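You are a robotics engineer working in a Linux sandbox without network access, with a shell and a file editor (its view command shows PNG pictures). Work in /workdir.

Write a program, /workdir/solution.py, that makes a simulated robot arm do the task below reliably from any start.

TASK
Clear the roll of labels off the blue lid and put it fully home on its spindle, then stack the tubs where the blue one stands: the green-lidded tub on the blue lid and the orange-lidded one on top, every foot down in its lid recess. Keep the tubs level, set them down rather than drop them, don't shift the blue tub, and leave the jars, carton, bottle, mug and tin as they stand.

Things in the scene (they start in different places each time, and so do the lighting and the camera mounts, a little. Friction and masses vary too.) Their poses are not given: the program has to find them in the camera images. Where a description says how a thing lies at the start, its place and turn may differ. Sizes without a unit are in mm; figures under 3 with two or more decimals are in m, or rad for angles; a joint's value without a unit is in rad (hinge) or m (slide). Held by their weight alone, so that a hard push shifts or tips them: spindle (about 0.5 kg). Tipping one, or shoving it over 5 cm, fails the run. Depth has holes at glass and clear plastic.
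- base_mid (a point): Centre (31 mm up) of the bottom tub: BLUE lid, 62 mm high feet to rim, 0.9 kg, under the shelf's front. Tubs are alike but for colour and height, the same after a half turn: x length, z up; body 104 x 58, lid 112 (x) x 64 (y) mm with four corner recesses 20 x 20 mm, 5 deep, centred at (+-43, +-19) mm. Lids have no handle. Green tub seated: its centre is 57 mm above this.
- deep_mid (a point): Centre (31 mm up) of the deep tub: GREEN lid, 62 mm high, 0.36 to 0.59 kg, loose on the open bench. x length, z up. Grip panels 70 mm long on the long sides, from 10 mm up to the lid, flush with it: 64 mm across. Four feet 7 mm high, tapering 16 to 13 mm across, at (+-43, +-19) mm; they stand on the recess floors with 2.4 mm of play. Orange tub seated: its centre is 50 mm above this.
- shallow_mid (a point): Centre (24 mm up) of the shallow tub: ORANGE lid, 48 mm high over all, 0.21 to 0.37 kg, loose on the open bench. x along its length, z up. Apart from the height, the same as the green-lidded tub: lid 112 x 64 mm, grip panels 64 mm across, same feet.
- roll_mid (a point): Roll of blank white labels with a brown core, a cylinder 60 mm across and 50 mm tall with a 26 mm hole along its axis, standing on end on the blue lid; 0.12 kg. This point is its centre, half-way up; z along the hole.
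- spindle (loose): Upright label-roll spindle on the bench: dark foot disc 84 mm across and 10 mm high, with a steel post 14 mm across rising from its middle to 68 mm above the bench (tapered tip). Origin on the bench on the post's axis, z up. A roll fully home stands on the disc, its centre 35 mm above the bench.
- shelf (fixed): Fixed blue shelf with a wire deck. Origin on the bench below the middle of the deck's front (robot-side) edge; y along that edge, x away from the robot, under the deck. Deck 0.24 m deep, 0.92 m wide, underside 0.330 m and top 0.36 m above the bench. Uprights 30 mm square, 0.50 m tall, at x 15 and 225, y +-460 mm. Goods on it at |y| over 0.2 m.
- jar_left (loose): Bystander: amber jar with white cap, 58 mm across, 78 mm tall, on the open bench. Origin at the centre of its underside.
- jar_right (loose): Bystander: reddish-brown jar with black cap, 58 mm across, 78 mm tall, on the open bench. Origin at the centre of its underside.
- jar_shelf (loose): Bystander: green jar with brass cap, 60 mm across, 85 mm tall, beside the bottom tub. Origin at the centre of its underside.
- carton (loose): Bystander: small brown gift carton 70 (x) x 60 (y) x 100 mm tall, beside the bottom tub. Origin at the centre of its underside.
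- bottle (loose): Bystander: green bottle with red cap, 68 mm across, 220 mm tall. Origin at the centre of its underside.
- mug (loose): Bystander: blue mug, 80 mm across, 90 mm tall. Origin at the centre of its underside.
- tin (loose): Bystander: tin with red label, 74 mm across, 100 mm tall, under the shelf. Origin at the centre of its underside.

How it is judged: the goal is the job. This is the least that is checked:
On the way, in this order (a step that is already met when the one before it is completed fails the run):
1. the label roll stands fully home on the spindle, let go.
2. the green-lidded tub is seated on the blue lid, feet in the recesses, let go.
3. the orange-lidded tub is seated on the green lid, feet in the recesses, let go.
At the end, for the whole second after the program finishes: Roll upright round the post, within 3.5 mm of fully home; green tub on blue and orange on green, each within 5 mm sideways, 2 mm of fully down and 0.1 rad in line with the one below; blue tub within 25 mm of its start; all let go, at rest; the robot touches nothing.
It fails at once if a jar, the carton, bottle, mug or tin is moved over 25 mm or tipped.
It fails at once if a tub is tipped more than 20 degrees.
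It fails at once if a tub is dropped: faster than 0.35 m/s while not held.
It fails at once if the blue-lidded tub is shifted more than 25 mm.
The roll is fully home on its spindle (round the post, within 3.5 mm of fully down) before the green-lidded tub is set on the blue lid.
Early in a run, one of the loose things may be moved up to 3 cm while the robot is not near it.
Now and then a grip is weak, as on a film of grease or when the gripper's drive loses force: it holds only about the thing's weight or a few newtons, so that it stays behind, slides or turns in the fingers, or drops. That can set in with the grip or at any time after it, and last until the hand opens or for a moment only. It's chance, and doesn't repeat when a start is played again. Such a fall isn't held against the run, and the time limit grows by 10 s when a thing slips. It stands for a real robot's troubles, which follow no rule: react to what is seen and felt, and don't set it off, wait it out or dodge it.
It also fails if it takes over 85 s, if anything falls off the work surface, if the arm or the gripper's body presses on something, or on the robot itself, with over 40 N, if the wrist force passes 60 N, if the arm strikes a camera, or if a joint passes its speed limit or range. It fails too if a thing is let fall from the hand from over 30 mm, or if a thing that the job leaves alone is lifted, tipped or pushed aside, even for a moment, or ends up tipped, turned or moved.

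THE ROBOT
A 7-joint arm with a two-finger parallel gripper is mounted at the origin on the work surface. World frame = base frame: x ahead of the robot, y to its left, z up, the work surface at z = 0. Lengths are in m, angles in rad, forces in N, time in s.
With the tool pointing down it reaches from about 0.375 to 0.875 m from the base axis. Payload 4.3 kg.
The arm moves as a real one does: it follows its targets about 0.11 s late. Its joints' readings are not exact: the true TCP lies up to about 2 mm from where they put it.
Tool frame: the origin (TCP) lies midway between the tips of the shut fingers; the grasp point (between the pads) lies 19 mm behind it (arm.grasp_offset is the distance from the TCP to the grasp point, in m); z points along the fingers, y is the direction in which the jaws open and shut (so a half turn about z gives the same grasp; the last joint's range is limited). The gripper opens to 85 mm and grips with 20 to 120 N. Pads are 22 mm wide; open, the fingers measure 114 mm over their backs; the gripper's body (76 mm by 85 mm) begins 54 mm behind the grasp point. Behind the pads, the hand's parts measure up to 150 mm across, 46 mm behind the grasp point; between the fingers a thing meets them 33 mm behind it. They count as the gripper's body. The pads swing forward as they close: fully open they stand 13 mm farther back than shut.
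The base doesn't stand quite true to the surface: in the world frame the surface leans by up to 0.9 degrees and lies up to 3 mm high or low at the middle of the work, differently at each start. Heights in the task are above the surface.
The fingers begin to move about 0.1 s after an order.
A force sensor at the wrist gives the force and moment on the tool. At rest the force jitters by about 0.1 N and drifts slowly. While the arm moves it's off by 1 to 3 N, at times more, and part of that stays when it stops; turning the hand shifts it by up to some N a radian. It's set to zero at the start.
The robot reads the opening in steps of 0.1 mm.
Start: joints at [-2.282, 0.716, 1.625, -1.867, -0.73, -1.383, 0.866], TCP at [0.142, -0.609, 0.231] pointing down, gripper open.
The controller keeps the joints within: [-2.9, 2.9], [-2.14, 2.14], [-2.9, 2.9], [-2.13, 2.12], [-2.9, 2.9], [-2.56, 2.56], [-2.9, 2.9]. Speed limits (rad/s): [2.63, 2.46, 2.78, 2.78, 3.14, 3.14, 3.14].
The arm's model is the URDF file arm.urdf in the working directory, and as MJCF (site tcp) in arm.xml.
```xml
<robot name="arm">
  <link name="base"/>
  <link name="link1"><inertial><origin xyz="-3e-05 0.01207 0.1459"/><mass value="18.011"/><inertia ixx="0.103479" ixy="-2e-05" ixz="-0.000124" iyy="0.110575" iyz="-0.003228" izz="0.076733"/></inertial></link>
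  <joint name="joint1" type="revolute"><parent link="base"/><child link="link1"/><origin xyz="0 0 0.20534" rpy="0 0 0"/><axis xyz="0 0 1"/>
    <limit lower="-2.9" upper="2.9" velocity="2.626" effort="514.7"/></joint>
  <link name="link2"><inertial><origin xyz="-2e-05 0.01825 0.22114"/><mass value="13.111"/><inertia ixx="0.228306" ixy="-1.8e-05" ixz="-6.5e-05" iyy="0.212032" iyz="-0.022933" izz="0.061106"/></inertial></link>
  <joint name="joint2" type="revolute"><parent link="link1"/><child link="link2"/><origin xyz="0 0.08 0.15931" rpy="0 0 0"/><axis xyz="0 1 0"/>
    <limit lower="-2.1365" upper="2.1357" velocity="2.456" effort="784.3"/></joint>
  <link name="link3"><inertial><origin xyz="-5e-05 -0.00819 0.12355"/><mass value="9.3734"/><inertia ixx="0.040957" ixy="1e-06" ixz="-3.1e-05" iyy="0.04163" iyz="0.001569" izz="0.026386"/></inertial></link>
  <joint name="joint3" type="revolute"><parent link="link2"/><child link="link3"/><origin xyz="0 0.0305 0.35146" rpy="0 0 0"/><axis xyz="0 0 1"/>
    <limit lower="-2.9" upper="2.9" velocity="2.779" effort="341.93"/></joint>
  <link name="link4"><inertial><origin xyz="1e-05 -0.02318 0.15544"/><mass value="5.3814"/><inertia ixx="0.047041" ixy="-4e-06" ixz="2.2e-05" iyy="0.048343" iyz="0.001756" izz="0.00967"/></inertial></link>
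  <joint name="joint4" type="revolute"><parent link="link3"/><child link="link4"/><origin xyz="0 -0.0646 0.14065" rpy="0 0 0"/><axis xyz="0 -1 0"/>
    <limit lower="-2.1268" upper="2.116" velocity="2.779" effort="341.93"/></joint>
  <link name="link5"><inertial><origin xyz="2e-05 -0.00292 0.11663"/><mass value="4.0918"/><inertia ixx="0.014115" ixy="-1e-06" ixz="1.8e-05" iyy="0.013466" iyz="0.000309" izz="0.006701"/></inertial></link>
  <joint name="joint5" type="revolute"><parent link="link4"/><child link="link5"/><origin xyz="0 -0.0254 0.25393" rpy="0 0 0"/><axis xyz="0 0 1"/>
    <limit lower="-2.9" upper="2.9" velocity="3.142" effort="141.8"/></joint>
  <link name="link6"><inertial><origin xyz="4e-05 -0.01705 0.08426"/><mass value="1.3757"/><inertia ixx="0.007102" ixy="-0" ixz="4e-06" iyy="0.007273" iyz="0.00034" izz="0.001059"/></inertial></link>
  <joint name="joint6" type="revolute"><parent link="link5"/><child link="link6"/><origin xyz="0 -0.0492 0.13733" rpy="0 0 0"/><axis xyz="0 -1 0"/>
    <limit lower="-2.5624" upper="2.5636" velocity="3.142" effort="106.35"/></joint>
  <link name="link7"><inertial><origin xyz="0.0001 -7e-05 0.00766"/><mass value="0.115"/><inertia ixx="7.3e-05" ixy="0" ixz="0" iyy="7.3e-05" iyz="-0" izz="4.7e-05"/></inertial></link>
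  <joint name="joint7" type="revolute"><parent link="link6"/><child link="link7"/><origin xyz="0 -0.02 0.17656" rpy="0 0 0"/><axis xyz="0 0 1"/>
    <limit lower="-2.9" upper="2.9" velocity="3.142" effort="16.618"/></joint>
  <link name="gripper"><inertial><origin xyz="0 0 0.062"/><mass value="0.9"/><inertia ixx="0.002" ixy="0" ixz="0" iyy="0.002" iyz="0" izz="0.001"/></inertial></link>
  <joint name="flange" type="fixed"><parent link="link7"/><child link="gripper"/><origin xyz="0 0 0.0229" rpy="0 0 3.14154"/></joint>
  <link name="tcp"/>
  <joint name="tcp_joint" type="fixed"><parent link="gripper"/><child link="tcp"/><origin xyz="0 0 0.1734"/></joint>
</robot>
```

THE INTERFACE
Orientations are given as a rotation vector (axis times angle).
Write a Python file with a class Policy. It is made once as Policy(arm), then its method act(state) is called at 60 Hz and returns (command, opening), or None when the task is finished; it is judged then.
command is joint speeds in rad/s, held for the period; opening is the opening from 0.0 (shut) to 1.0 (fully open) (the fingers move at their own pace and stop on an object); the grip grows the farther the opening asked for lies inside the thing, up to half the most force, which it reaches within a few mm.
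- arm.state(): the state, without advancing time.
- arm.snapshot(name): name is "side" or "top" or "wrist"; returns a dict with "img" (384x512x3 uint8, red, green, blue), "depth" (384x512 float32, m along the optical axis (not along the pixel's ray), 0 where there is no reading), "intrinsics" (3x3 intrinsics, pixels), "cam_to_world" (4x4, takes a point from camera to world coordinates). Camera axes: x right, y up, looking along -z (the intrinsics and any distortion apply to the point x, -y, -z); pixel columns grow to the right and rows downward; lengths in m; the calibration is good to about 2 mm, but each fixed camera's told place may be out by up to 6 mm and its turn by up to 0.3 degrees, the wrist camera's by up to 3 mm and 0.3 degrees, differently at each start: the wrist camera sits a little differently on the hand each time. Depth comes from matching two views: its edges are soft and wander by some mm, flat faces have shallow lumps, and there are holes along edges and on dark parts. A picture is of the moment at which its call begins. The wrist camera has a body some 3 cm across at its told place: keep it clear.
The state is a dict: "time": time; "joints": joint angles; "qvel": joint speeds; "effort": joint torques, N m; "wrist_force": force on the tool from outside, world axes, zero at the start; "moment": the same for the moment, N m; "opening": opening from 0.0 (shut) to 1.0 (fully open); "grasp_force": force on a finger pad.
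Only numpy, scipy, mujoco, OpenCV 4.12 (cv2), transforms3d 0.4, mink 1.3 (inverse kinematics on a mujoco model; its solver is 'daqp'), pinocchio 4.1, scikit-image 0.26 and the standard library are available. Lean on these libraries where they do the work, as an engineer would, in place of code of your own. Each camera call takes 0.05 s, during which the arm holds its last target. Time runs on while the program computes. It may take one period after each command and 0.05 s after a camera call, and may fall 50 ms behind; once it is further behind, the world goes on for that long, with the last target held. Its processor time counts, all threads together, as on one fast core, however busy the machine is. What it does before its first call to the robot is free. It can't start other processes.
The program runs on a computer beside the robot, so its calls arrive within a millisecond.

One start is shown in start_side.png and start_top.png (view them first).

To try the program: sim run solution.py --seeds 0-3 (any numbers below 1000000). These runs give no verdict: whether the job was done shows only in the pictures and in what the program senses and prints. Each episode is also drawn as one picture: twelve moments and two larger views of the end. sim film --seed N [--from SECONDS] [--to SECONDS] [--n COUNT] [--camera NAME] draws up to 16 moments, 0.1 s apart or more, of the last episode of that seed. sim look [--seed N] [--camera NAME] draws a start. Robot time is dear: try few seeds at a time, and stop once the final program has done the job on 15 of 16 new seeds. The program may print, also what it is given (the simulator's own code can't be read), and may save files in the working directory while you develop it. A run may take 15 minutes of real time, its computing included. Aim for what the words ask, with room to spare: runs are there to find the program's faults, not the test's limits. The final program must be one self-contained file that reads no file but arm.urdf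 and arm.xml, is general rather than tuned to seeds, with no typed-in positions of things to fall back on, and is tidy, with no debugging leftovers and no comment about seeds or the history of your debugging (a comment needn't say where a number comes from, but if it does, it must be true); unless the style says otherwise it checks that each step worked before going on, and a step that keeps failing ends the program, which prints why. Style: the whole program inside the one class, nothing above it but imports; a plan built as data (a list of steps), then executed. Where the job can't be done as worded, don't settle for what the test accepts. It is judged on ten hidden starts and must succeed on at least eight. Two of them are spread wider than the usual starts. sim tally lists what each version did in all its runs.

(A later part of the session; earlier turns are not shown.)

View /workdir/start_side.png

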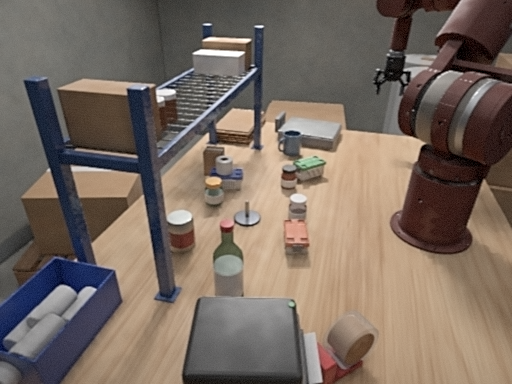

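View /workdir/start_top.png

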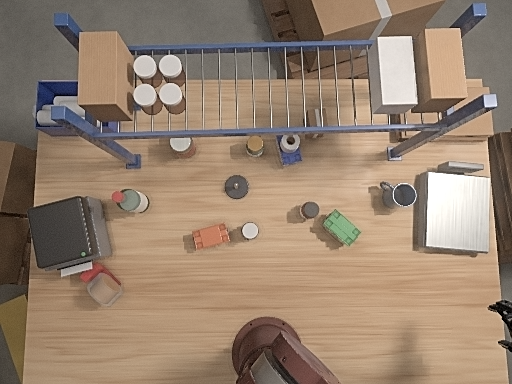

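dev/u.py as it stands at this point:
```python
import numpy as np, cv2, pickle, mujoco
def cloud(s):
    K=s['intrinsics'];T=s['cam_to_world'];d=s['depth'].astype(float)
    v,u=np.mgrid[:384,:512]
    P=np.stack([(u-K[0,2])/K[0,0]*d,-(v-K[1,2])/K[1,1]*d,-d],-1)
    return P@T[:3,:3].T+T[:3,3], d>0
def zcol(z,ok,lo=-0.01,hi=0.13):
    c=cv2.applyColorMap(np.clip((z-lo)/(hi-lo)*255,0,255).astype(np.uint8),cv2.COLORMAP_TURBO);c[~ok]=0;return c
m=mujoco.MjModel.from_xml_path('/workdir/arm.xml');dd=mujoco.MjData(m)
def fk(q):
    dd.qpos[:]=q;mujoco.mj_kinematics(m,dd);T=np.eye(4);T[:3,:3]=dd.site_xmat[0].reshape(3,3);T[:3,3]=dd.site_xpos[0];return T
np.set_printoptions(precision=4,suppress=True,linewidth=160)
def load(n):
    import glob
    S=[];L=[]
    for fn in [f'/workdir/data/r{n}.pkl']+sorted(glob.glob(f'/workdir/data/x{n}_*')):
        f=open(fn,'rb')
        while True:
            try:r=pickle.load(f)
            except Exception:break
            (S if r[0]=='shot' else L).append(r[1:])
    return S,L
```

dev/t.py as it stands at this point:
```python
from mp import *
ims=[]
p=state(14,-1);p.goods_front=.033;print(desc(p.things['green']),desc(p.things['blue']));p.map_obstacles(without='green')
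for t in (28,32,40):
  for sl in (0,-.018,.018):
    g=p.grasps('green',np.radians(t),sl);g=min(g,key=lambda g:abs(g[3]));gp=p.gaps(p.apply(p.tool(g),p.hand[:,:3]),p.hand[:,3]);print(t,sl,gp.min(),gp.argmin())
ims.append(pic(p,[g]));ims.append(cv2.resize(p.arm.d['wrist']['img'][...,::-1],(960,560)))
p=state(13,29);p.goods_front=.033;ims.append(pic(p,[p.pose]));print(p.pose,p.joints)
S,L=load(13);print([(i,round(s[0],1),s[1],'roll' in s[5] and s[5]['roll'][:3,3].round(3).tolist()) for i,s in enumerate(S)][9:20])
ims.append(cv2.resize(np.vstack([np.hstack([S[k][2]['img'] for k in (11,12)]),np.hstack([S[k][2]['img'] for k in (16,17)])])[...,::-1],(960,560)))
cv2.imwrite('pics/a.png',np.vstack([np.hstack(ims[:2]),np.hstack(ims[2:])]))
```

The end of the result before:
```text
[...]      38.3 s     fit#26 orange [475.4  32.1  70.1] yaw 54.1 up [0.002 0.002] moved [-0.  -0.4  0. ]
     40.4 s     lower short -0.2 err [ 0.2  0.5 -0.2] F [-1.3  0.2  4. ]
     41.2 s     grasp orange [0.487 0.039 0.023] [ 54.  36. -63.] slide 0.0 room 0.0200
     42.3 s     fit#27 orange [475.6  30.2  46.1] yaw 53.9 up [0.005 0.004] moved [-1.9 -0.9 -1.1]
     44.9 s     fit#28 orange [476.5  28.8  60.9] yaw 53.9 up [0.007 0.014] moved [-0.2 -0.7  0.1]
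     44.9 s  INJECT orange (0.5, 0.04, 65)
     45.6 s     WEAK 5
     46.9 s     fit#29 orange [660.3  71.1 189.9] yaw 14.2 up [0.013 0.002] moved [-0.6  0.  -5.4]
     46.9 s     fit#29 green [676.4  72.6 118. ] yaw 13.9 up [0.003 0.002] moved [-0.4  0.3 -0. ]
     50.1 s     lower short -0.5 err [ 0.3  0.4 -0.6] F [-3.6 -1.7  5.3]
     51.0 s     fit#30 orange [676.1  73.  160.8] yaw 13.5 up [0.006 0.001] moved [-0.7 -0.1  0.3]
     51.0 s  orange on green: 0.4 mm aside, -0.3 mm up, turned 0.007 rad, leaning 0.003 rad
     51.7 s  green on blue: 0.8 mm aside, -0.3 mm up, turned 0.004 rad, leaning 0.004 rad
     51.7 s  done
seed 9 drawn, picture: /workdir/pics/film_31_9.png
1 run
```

```bash
cd /workdir/dev; cat > t.py <<'E'
from u import *
ims=[]
for n in (9,10,11,12,13,14,15,16):
    S,L=load(n);t=[s[2]['img'][100:290,50:470,::-1] for s in S if s[1]=='top']
    ims.append(np.hstack([t[0],t[2],t[3],t[-1]]))
cv2.imwrite('/workdir/pics/a.png',np.vstack(ims))
E
python t.py; sim film --seed 8 --from 0 --to 4.5 --n 16 --camera top
```

View /workdir/pics/a.png

```text
picture: /workdir/dev/pics/part_0_8.png
```

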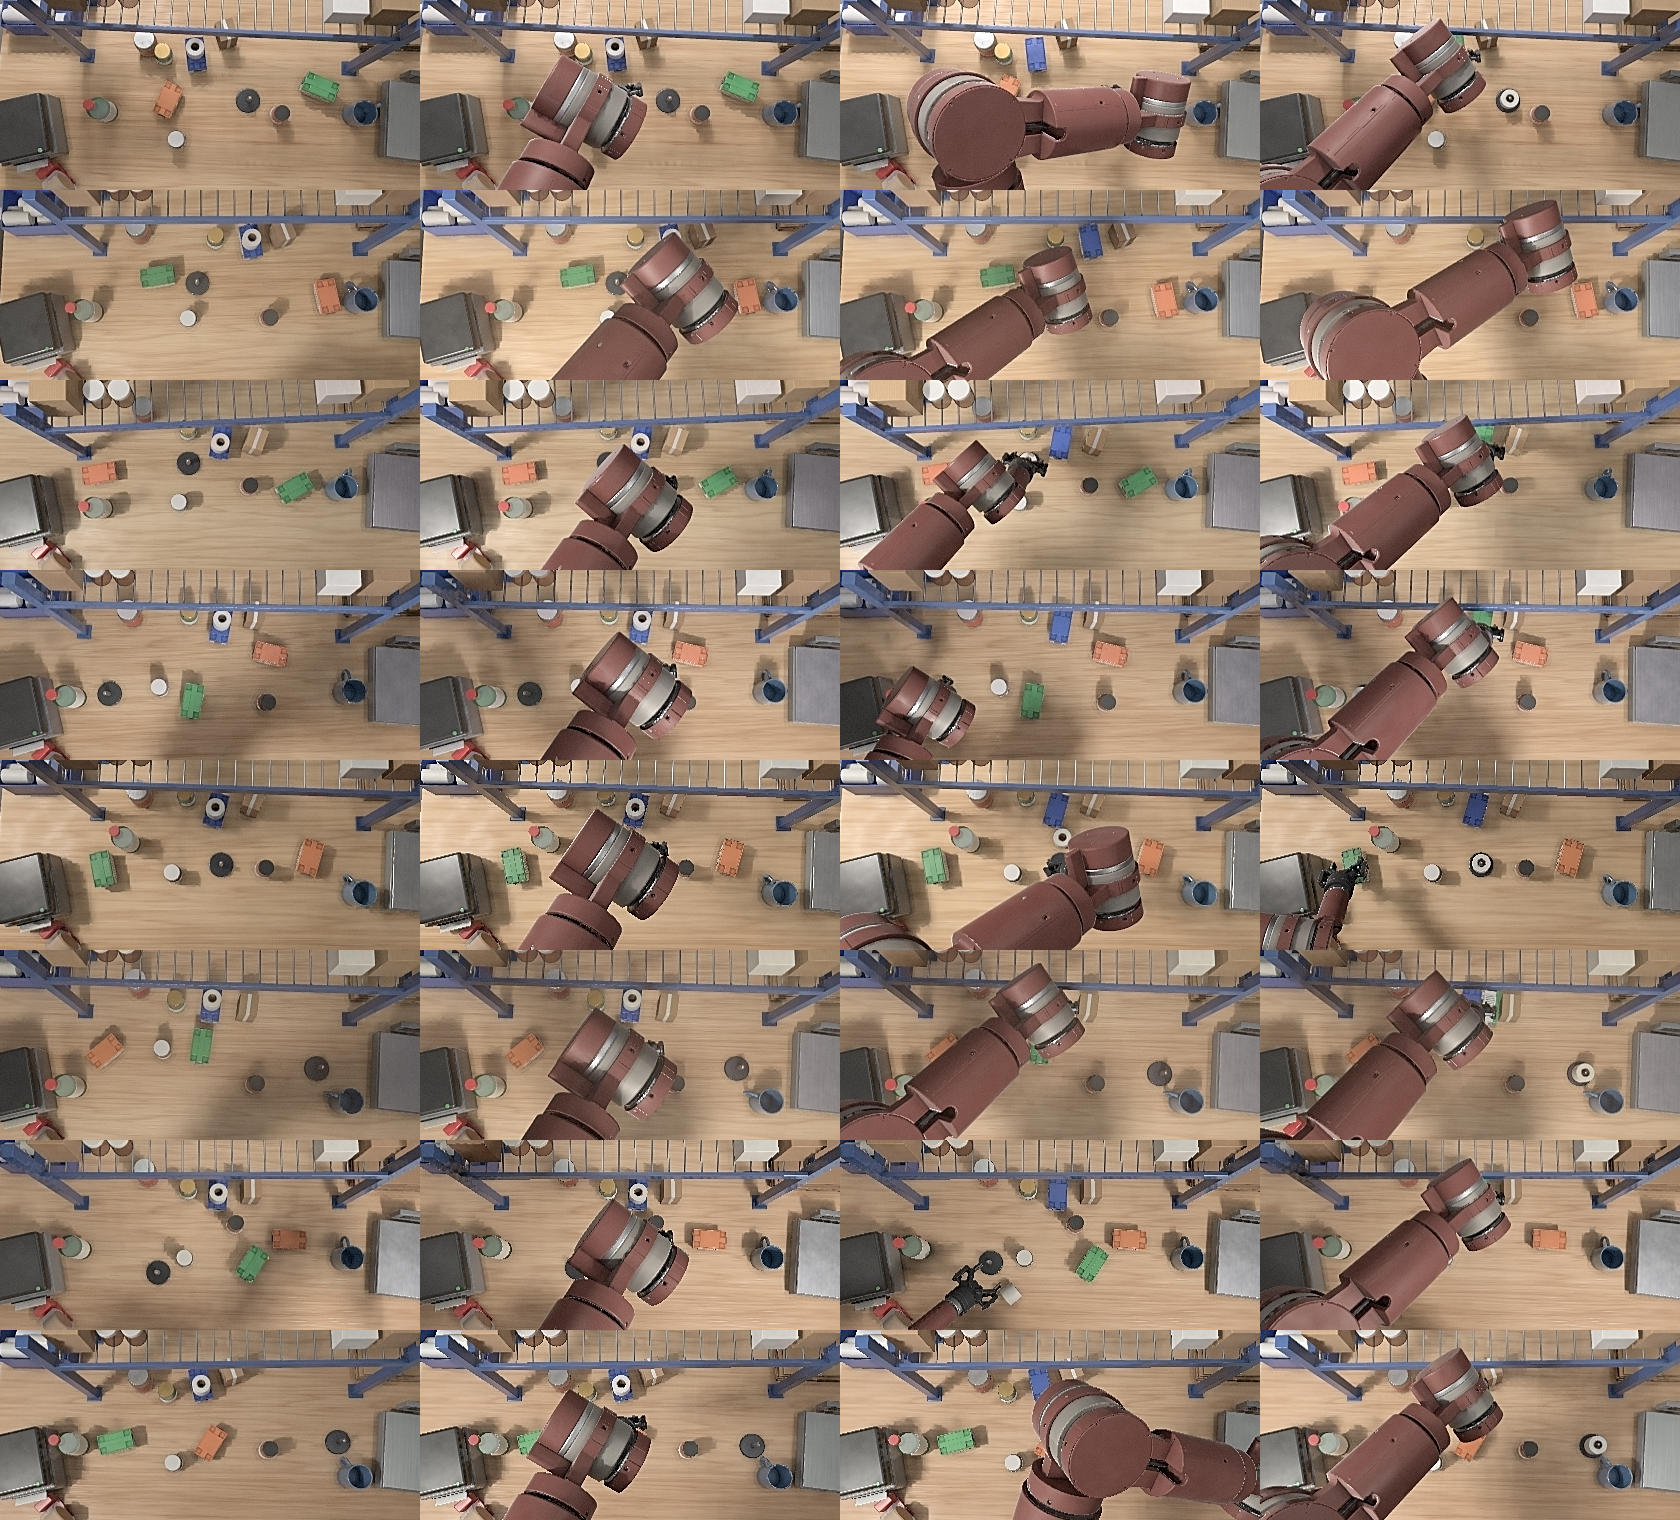

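```bash
cd /workdir; sed -n 1,520p solution.py
```

```bash
cd /workdir; sed -n 520,905p solution.py
```

```bash
cd /workdir; sed -n 905,1230p solution.py; awk 'length>120{print FILENAME": "FNR}' solution.py
```

```text
import itertools
from types import SimpleNamespace

import cv2
import mink
import mujoco
import numpy as np
from scipy import ndimage
from scipy.interpolate import CubicSpline
from scipy.optimize import least_squares
from scipy.spatial import ConvexHull, cKDTree
from scipy.spatial.transform import Rotation


class Policy:
    """Puts the label roll on its spindle, then stacks the tubs under the shelf.

    The shelf forbids a vertical hand at the stack, so things are carried with the hand
    tilted about its jaw axis and the wrist camera on the low side. A tub that cannot be
    reached that way is first moved and turned with whatever grasp does reach it.

    Geometry is in the bench frame (z is height above the bench). A thing's pose is a 4x4
    matrix at the middle of its top face (for the spindle, of its disc). A hand pose is
    (x, y, z, yaw, tilt, swivel): the TCP, the heading of the fingers, their lean from
    vertical, and the angle of joint 3, which sets where the elbow is.
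    """

    class Fault(Exception):
        """A step did not work."""

    class NoWay(Fault):
        """No clear path was found, and the arm has not moved."""

    RATE = 60
    JOBS = (("roll", "spindle"), ("green", "blue"), ("orange", "green"))
    MAX_FAULTS = 5

    # Things: length, width, height.
    SIZE = {"blue": (.112, .064, .062), "green": (.112, .064, .062), "orange": (.112, .064, .048),
            "roll": (.060, .060, .050), "spindle": (.084, .084, .010)}
    TUBS = ("blue", "green", "orange")
    LOOSE = ("spindle", "roll", "green", "orange")
    LID_THICKNESS = .013
    RECESS_DEPTH = .005
    POST_LENGTH = .058
    # Ranges of log(red / green) and log(green / blue).
    COLOUR = {"blue": (-.7, .1, -1.2, -.14), "green": (-1., -.1, .12, .9), "orange": (.31, .9, .13, .9),
              "roll": (-.1, .13, -.1, .14), "spindle": (-.12, .15, -.12, .15)}
    CLUTTER_TOP = .235

    # Hand and arm.
    OPEN = .9
    STROKE = .085
    FIRM_GRIP = 30.       # N; a sound grip reads about 60
    SWIVELS = (-1.1, -.6, -.1, .4, .9, 1.4)   # elbow left for near work; up or right to clear the shelf
    JOINT_SPEED = np.array([2.63, 2.46, 2.78, 2.78, 3.14, 3.14, 3.14])
    TILTS = np.radians([28, 32, 36, 40, 44])
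    ROLL_TILTS = np.radians([28, 32, 36, 40, 44, 22, 10])
    TURNING_TILTS = np.radians([0, 15, -15, 30, -30, 42])
    STANDOFF = .07
    HOVER = .016
    ROOM = .02            # clearance beyond which nothing is gained
    TIGHT = .004          # least clearance accepted
    # Spheres (x, y, z, radius) that cover the hand, in the tool frame, and the arm's links.
    HAND = np.array(
        [(x, s * .046, z, .009) for s in (-1, 1) for x in (-.004, .004) for z in (-.016, -.034)]
        + [(0, s * y, z, r) for s in (-1, 1) for y, z, r in
           ((.047, -.049, .014), (.057, -.065, .014), (.055, -.088, .015), (.055, -.11, .014), (.026, -.08, .022))]
        + [(0, 0, z, .042) for z in (-.115, -.145, -.175)]
        + [(0, 0, z, .034) for z in (-.21, -.24, -.27, -.3)])
    LINKS = {"link2": np.array([(0, .03, z, .09) for z in (.2, .28, .36)]),
             "link3": np.array([(0, y, .14, .088) for y in (-.04, .025)]
                               + [(.062 * np.cos(a), y, .14 + .062 * np.sin(a), .03)
                                  for y in (-.088, .073) for a in np.arange(8) * np.pi / 4]),
             "link4": np.array([(0, -.025, z, .067) for z in (.12, .17, .22, .27, .31)]),
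             "link5": np.array([(0, y, .137, .063) for y in (-.025, .025)]
                               + [(.044 * np.cos(a), y, .137 + .044 * np.sin(a), .021)
                                  for y in (-.065, .065) for a in np.arange(8) * np.pi / 4])}
    CAMERA_RADIUS = .024

    # ------------------------------------------------------------------ plan and executor

    def __init__(self, arm):
        self.arm = arm
        self.model = mujoco.MjModel.from_xml_path("arm.xml")
        self.config = mink.Configuration(self.model)
        self.tcp_task = mink.FrameTask("tcp", "site", position_cost=1., orientation_cost=.3)
        self.swivel_task = mink.PostureTask(self.model, cost=np.eye(7)[2])

        self.state = None
        self.joints = None            # joint target: the integral of the commands
        self.pose = None              # hand pose that the joint target stands for
        self.opening = 1.
        self.bench = np.eye(4)        # bench frame -> base frame
        self.top_fix = np.eye(4)      # the top camera's told world -> bench frame
        self.overview = None          # the top view taken before the arm moved
        self.shelf = None
        self.goods_front = 0.         # how far back the goods on the shelf begin
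        self.camera = None            # wrist camera -> tool frame
        self.hand = None
        self.jaw_offset = 0.          # where the wrist camera sees the middle between the jaws
        self.things = {}
        self.placed = set()
        self.dead_ends = []           # hand poses to or from which no way was found
        self.clutter = np.empty((0, 3))
        self.obstacles = None
        self.held = None              # what is in the hand, how it lies there and where it came from

        self.plan = self.build_plan()
        self.commands = self.execute()

    def build_plan(self):
        """The steps, each with its arguments and the index to resume at if it fails."""
        plan = [(self.survey, (), 0), (self.unfold, (), 1), (self.register, (), 2)]
        for job in self.JOBS:
            first = len(plan)
            plan += [(step, job, first) for step in
                     (self.find, self.make_reachable, self.pick, self.carry, self.seat, self.check)]
        return plan + [(self.withdraw, (), len(plan)), (self.review, (), len(plan) + 1)]

    def execute(self):
        index, faults = 0, {}
        while index < len(self.plan):
            step, args, resume = self.plan[index]
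            label = " ".join((step.__name__,) + args[:1])
            try:
                if not self.placed.intersection(args[:1]):
                    yield from step(*args)
                index += 1
            except self.Fault as fault:
                self.say(f"{label}: {fault}")
                faults[resume] = faults.get(resume, 0) + 1
                yield from self.recover()
                if self.held:
                    self.say(f"giving up: the {self.held.name} cannot be put down safely")
                    return
                if faults[resume] >= self.MAX_FAULTS:
                    self.say(f"giving up: '{label}' keeps failing ({fault})")
                    return
                index = resume
        self.say("done")

    def act(self, state):
        self.state = state
        if self.joints is None:
            self.joints = np.array(state["joints"])
        command = next(self.commands, None)
        return None if command is None else (command, self.opening)

    def say(self, text):
        print(f"{self.state['time']:5.1f} s  {text}")

    # ------------------------------------------------------------------ steps

    def survey(self):
        """Find the bench, the shelf and the things while the arm is out of the way."""
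        yield from self.wait(.02)
        self.top_fix = self.levelling(self.view("top")) @ self.top_fix
        self.bench = np.linalg.inv(self.top_fix)
        self.camera = np.linalg.inv(self.bench @ self.tool_now()) @ self.arm.snapshot("wrist")["cam_to_world"]
        self.hand = np.vstack([self.HAND, [*self.camera[:3, 3], self.CAMERA_RADIUS]])
        top = self.overview = self.view("top")
        self.locate_shelf(top)
        self.spot(top, "blue")
        if "blue" not in self.things:
            raise self.Fault("the blue tub is not in sight")
        for name in self.LOOSE:
            self.spot(top, name)
        self.absorb(top)

    def unfold(self):
        """Swing into the working posture, above the bench and in front of the stack."""
        self.map_obstacles()
        goal = self.lookout(self.things["blue"][1, 3])
        end = self.solve(goal)
        s = np.linspace(0, 1, 21)[:, None]
        paths = [self.joints + s * (end - self.joints) - 4 * s * (1 - s) * rise * np.eye(7)[1]
                 for rise in (.45, .55, .35, .65)]
        path = max(paths, key=lambda qs: min(2 * self.ROOM, *map(self.body_clearance, qs)))
        yield from self.follow(path, speed=.7)
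        self.pose = goal

    def register(self):
        """Level the bench by the wrist camera and slide the top camera's map onto what it sees."""
        yield from self.wait(.15)
        self.bench = self.bench @ np.linalg.inv(self.levelling(self.view("wrist")))
        self.pose = self.hand_pose(self.tool_at(self.joints), self.pose)
        cell, slack, maps = .002, 10, []
        for view in (self.overview, self.view("wrist")):
            points = view.points[view.smooth & ~view.hand]
            points = points[(points[:, 2] > .04) & (points[:, 2] < .125)]
            seen = np.histogram2d(*points[:, :2].T, bins=(250, 350), range=((.3, .8), (-.35, .35)))[0] > 0
            maps.append(ndimage.gaussian_filter(ndimage.binary_closing(seen, iterations=2).astype(np.float32), 4))
        match = cv2.matchTemplate(maps[1], maps[0][slack:-slack, slack:-slack], cv2.TM_CCORR)
        shift = self.upright([*(np.array(np.unravel_index(match.argmax(), match.shape)) - slack) * cell, 0], 0)
        self.top_fix, self.shelf = shift @ self.top_fix, shift @ self.shelf
        self.clutter = self.apply(shift, self.clutter)
        self.things = {name: shift @ pose for name, pose in self.things.items()}

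    def find(self, name, base):
        """Refresh the picture of the bench, searching from above for whatever is not known."""
        self.look_around()
        for side in (np.clip(self.pose[1], -.3, .3), 0, -.25, .25):
            if name in self.things and base in self.things:
                return
            self.map_obstacles()
            yield from self.travel(self.lookout(side))
            yield from self.wait(.15)
            self.look_around()
        if name not in self.things or base not in self.things:
            raise self.Fault(f"cannot find the {base if name in self.things else name}")

    def make_reachable(self, name, base):
        """Move a thing to an open spot if no grasp suits both where it is and where it must go."""
        tilts = self.tilts_for(name, base)
        direct = self.best_grasp(name, tilts)
        if direct and direct.room >= .6 * self.ROOM:
            return
        other = self.best_grasp(name, dict.fromkeys(self.TURNING_TILTS, .8 * self.ROOM), (0, .018, -.018), self.SWIVELS)
        if direct and not (other and other.room > direct.room + self.TIGHT):
            return
        if other is None:
            raise self.Fault("no grasp is both clear and within reach")
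        self.say(f"moving the {name} to an open spot first")
        yield from self.grab(name, (yield from self.approach(name, other)))
        yield from self.put_aside(next(iter(tilts)))

    def pick(self, name, base):
        grasp = yield from self.approach(name, self.best_grasp(name, self.tilts_for(name, base)))
        if not self.confirm_home(name, base):
            yield from self.grab(name, grasp)

    def carry(self, name, base):
        """Bring the held thing to where it and its base are both in the wrist camera's view."""
        self.map_obstacles()
        room, seat = self.best_seat(name, base, self.held.grip)
        if room < self.TIGHT:
            self.dead_ends.append(self.held.grasp)
            raise self.Fault(f"no room for the hand at the {base}")
        hover = self.raised(seat, self.HOVER + self.sink(name))
        yield from self.travel(self.way_out(hover, .02), blame=self.held.grasp)
        self.held.free_height = self.pose[2]

    def seat(self, name, base):
        """Line the held thing up on its base by sight and lower it until it is felt to be home."""
        for attempt, nudge in enumerate(((0, 0), (0, 0), (0, .0025), (0, -.0025), (.0025, 0), (-.0025, 0))):
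            yield from self.wait(.25)
            wrist = self.view("wrist")
            self.measure_grip(wrist)
            if name == "roll":
                self.spot(wrist, base)
            self.refine(wrist, base, "z" if attempt == 1 else "", required=name == "roll")
            seat = self.nearest(self.seats(name, base, self.held.grip, self.pose), self.pose)
            seat[:2] += nudge
            above = self.raised(seat, self.sink(name) + .008)
            if self.rate([above, seat], planning=False) < self.TIGHT:
                yield from self.carry(name, base)
                continue
            yield from self.line(above, speed=.1)
            yield from self.settle()
            short = yield from self.lower(seat, careful=self.sink(name))
            if short < (.006 if name == "roll" else .0032):
                yield from self.let_go()
                return
            self.say(f"the {name} stopped {short * 1000:.1f} mm short of home")
            yield from self.line(above)
            yield from self.line(self.way_out(above, .028))
        raise self.Fault("it will not go home")

    def check(self, name, base):
        """See that the thing, now let go, stands where it should."""
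        yield from self.wait(.1)
        self.refine(self.view("wrist"), name, "xyz")
        if not self.confirm_home(name, base):
            raise self.Fault("it is not seated")

    def withdraw(self):
        yield from self.line(self.backed(self.pose, .04))

    def review(self):
        """See that the green tub was still seated when the orange one went on."""
        yield from self.wait(.3)
        self.placed.discard("green")
        if not self.confirm_home("green", "blue"):
            raise self.Fault("the green tub has been unseated")

    def recover(self):
        """End up with an open hand clear of everything, without dropping what is still held."""
        for _ in range(3 if self.pose is not None else 0):
            yield from self.wait(.1)
            self.pose = self.hand_pose(self.tool_at(self.joints), self.pose)
            self.pose[5] = self.joints[2]
            try:
                if not self.held:
                    self.map_obstacles()
                    if self.clearance([self.pose])[0] < self.ROOM / 2:
                        yield from self.line(self.way_out(self.pose, self.STANDOFF))
                elif not self.gripping():
                    self.held = None
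                    yield from self.let_go()
                    yield from self.wait(.4)
                elif np.linalg.norm(self.pose[:2] - self.held.grasp[:2]) < .01:
                    yield from self.set_down(self.held.place)
                else:
                    yield from self.line(self.raised(self.pose, max(0., self.held.free_height - self.pose[2])))
                    yield from self.put_aside(self.TILTS[2])
                return
            except self.Fault as fault:
                self.say(f"recovering: {fault}")

    # ------------------------------------------------------------------ handling

    def approach(self, name, grasp):
        """Go to the grasp's standoff and measure the thing from there."""
        if grasp is None:
            raise self.Fault("no grasp is both clear and within reach")
        self.opening = self.OPEN
        self.map_obstacles()
        yield from self.travel(grasp.standoff, blame=grasp.pose)
        yield from self.wait(.2)
        wrist = self.view("wrist")
        self.spot(wrist, name)
        self.refine(wrist, name, "xyz")
        for support in ("blue", "spindle") if name == "roll" else ():
            if self.apart(name, support) < .06:
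                self.refine(wrist, support, "z", required=False)
        self.absorb(wrist)
        return grasp

    def grab(self, name, grasp):
        """Grip a thing, lift it a little and see that it came along."""
        self.map_obstacles(without=name)
        pose = self.nearest(self.grasps(name, grasp.tilt, grasp.slide, grasp.pose), grasp.pose)
        entry = pose + .65 * (grasp.standoff - grasp.pose)
        if self.rate([entry, pose], planning=False) < max(self.TIGHT, grasp.room / 2) - .001:
            raise self.Fault("there is less room than there seemed")
        yield from self.line(entry)
        yield from self.line(pose, speed=.12, max_force=12.)
        yield from self.squeeze(name)
        tool = self.tool_now()
        lift = self.HOVER + .003 + (self.POST_LENGTH if self.apart(name, "spindle") < .015 else 0)
        place = max(self.symmetries(name, self.things.pop(name), pose), key=lambda copy: copy[:3, 1] @ tool[:3, 1])
        grip = np.linalg.inv(tool) @ place
        grip[:3, :3] = Rotation.align_vectors((0, 1, 0), grip[:3, 1])[0].as_matrix() @ grip[:3, :3]
        self.held = SimpleNamespace(name=name, grip=grip, grasp=pose, place=place, free_height=pose[2] + lift)
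        yield from self.line(self.raised(pose, lift), speed=.1)
        yield from self.wait(.15)
        self.measure_grip(self.view("wrist"))
        if (grip[:3, 3] - self.held.grip[:3, 3]) @ tool[2, :3] > .004:
            raise self.Fault("it slid in the fingers")
        if self.state["grasp_force"] < self.FIRM_GRIP:
            raise self.Fault("the grip is weak")
        self.jaw_offset = np.clip(self.held.grip[1, 3], -.004, .004)

    def apart(self, name, other):
        return np.linalg.norm(self.things[name][:2, 3] - self.things[other][:2, 3]) if other in self.things else np.inf

    def confirm_home(self, name, base):
        """Mark a thing as placed if its last measured pose is seated on its base."""
        offset = np.linalg.inv(self.home(name, base)) @ self.things[name]
        aside, up = np.linalg.norm(offset[:2, 3]), offset[2, 3]
        turn = abs(np.arcsin(offset[1, 0])) if name in self.TUBS else 0.
        lean = np.linalg.norm(offset[:2, 2])
        limits = (.0045, .002, .08, .03) if name in self.TUBS else (.009, .0035, 1., .08)
        if aside < .02:
            self.say(f"{name} on {base}: {aside * 1000:.1f} mm aside, {up * 1000:.1f} mm up, "
                     f"turned {turn:.3f} rad, leaning {lean:.3f} rad")
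        if np.all(np.array([aside, abs(up), turn, lean]) < limits):
            self.placed.add(name)
        return name in self.placed

    def put_aside(self, tilt):
        """Set the held thing down on a nearby open spot where a grasp of this tilt can reach it."""
        self.map_obstacles()
        for _ in range(3):
            down, place = self.open_spot(tilt)
            try:
                yield from self.travel(self.raised(down, self.HOVER + .008), blame=down)
                break
            except self.NoWay:
                pass
        else:
            raise self.Fault("no clear way to an open spot")
        self.held.grasp, self.held.place = down, place
        wrist = self.view("wrist")
        around = wrist.points[::4, ::4][wrist.smooth[::4, ::4]]
        around = around[np.all(np.abs(around - (*place[:2, 3], 0)) < (.12, .12, .007), axis=1)]
        place[2, 3] += np.median(around[:, 2]) if len(around) else 0.
        yield from self.set_down(place)

    def set_down(self, place):
        """Lower the held thing to a pose just below it, allowing for how it now lies in the hand."""
        yield from self.wait(.1)
        try:
            self.measure_grip(self.view("wrist"))
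            doubt = 0.
        except self.Fault:
            doubt = self.HOVER
        down = self.hand_pose(place @ np.linalg.inv(self.held.grip), self.pose, self.held.grip)
        yield from self.line(self.raised(down, np.clip(self.pose[2] - down[2], 0, .01 + doubt)), speed=.1)
        yield from self.settle()
        yield from self.lower(down, fastest=.005 if doubt else .05)
        yield from self.let_go()

    def lower(self, goal, careful=0., fastest=.05):
        """Go down until something is touched; returns how far above the goal that happened.

        The arm is stiff and lags, so it creeps near the goal and near the height `careful`
        above it, and flinches at the touch."""
        yield from self.wait(.05)
        height, forces = self.pose[2] - goal[2], [self.state["wrist_force"][2]]
        while height > -.005:
            gap = min(height, abs(height - careful))
            height -= np.clip(5 * (gap - .003), .005, fastest) / self.RATE
            self.pose[2] = goal[2] + height
            yield self.step_to(self.solve(self.pose, self.joints))
            forces.append(self.state["wrist_force"][2])
            if forces[-1] - min(forces[-10:]) > 3. or forces[-1] - forces[0] > 8.:
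                break
            if not self.gripping():
                raise self.Fault("the grip was lost")
        touch = self.tool_now()[2, 3]
        for rise in (.002, .002, .002, .0005):
            self.pose[2] = touch + rise
            yield self.step_to(self.solve(self.pose, self.joints))
        return touch - goal[2]

    def squeeze(self, name):
        """Close on a thing. Closing pads swing forward and press it down, so they tighten slowly,
        and only once the hand has begun to rise."""
        width = self.SIZE[name][1] / self.STROKE
        yield from self.wait(.25)
        yield from self.set_fingers(width + .02)
        lowest, unloaded = self.tool_now()[2, 3], self.state["wrist_force"][2]
        self.pose[2] = lowest + .001
        for _ in range(2 * self.RATE):
            self.pose[2] += .005 / self.RATE
            yield self.step_to(self.solve(self.pose, self.joints))
            height = self.tool_now()[2, 3]
            lowest = min(lowest, height)
            if (height > lowest + .0002 or self.opening > width) and self.state["wrist_force"][2] - unloaded < 8.:
                self.opening -= .15 / self.RATE
            if self.opening < width - .07:
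                break
        self.opening = width - .15
        yield from self.wait(.1)

    def let_go(self):
        """Open the fingers and back away."""
        if self.held:
            self.things[self.held.name] = self.tool_now() @ self.held.grip
        name, self.held = self.held and self.held.name, None
        yield from self.set_fingers(self.OPEN)
        self.map_obstacles(without=name)
        yield from self.line(self.way_out(self.pose, self.STANDOFF))

    def set_fingers(self, opening):
        self.opening = opening
        yield from self.wait(.15)
        for _ in range(30):
            before = self.state["opening"]
            yield from self.wait(.05)
            if abs(self.state["opening"] - before) < .003:
                return

    def gripping(self):
        return self.state["opening"] * self.STROKE > self.SIZE[self.held.name][1] - .008

    def measure_grip(self, wrist):
        """Update the held thing's pose in the hand, where it can only slide and turn between the pads."""
        seen = self.fit(wrist, self.held.name, wrist.tool @ self.held.grip, "y")
        if seen is None:
            raise self.Fault("it is not where it should be in the hand")
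        self.held.grip = np.linalg.inv(wrist.tool) @ seen

    # ------------------------------------------------------------------ choosing hand poses

    def grasp_on(self, name, tilt, slide=0.):
        """Hand pose in the thing's frame: pads `slide` from its middle, knuckles clear of its top."""
        knuckles = .052 * np.cos(tilt) - .0195 * abs(np.sin(tilt))
        depth = .028 if name == "roll" else min(.029, knuckles - .006)
        return np.array([slide + .02 * np.sin(tilt), -self.jaw_offset, -depth, 0, tilt])

    def symmetries(self, name, pose, like=None):
        """The poses that look the same as this one and that leave the jaw axis level."""
        if name in self.TUBS:
            return [pose, pose @ self.upright((0, 0, 0), np.pi)]
        if pose[2, 2] > .7:
            yaws = np.radians(np.arange(-75, 190, 15)) if like is None else [like[3]]
            return [pose @ self.upright((0, 0, 0), a - np.arctan2(pose[1, 0], pose[0, 0])) for a in yaws]
        half = self.SIZE[name][2] / 2
        middle, lying = pose[:3, 3] - half * pose[:3, 2], []
        for axis in np.array([1, -1])[:, None] * pose[:3, 2] * (1, 1, 0):
            axis /= np.linalg.norm(axis)
            frame = np.eye(4)
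            frame[:3] = np.c_[(0, 0, -1), np.cross(axis, (0, 0, -1)), axis, middle + half * axis]
            lying.append(frame)
        return lying

    def grasps(self, name, tilt, slide, like=None):
        local = self.tool(self.grasp_on(name, tilt, slide))
        return [self.hand_pose(copy @ local, like) for copy in self.symmetries(name, self.things[name], like)]

    def sink(self, name):
        """How far a thing goes down between meeting its base and being home."""
        return self.POST_LENGTH if name == "roll" else self.RECESS_DEPTH

    def home(self, name, base):
        """Where a thing stands when it is seated on its base."""
        rise = self.SIZE[name][2] - (self.RECESS_DEPTH if name in self.TUBS else 0)
        return self.things[base] @ self.upright((0, 0, rise), 0)

    def seats(self, name, base, grip, like=None):
        return [self.hand_pose(copy @ np.linalg.inv(grip), like, grip)
                for copy in self.symmetries(name, self.home(name, base), like)]

    def best_seat(self, name, base, grip):
        """The room and the hand pose for seating a thing; among equals, the least turn from here."""
        def passage(pose):
            return [pose, self.raised(pose, self.HOVER + self.sink(name))]
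```

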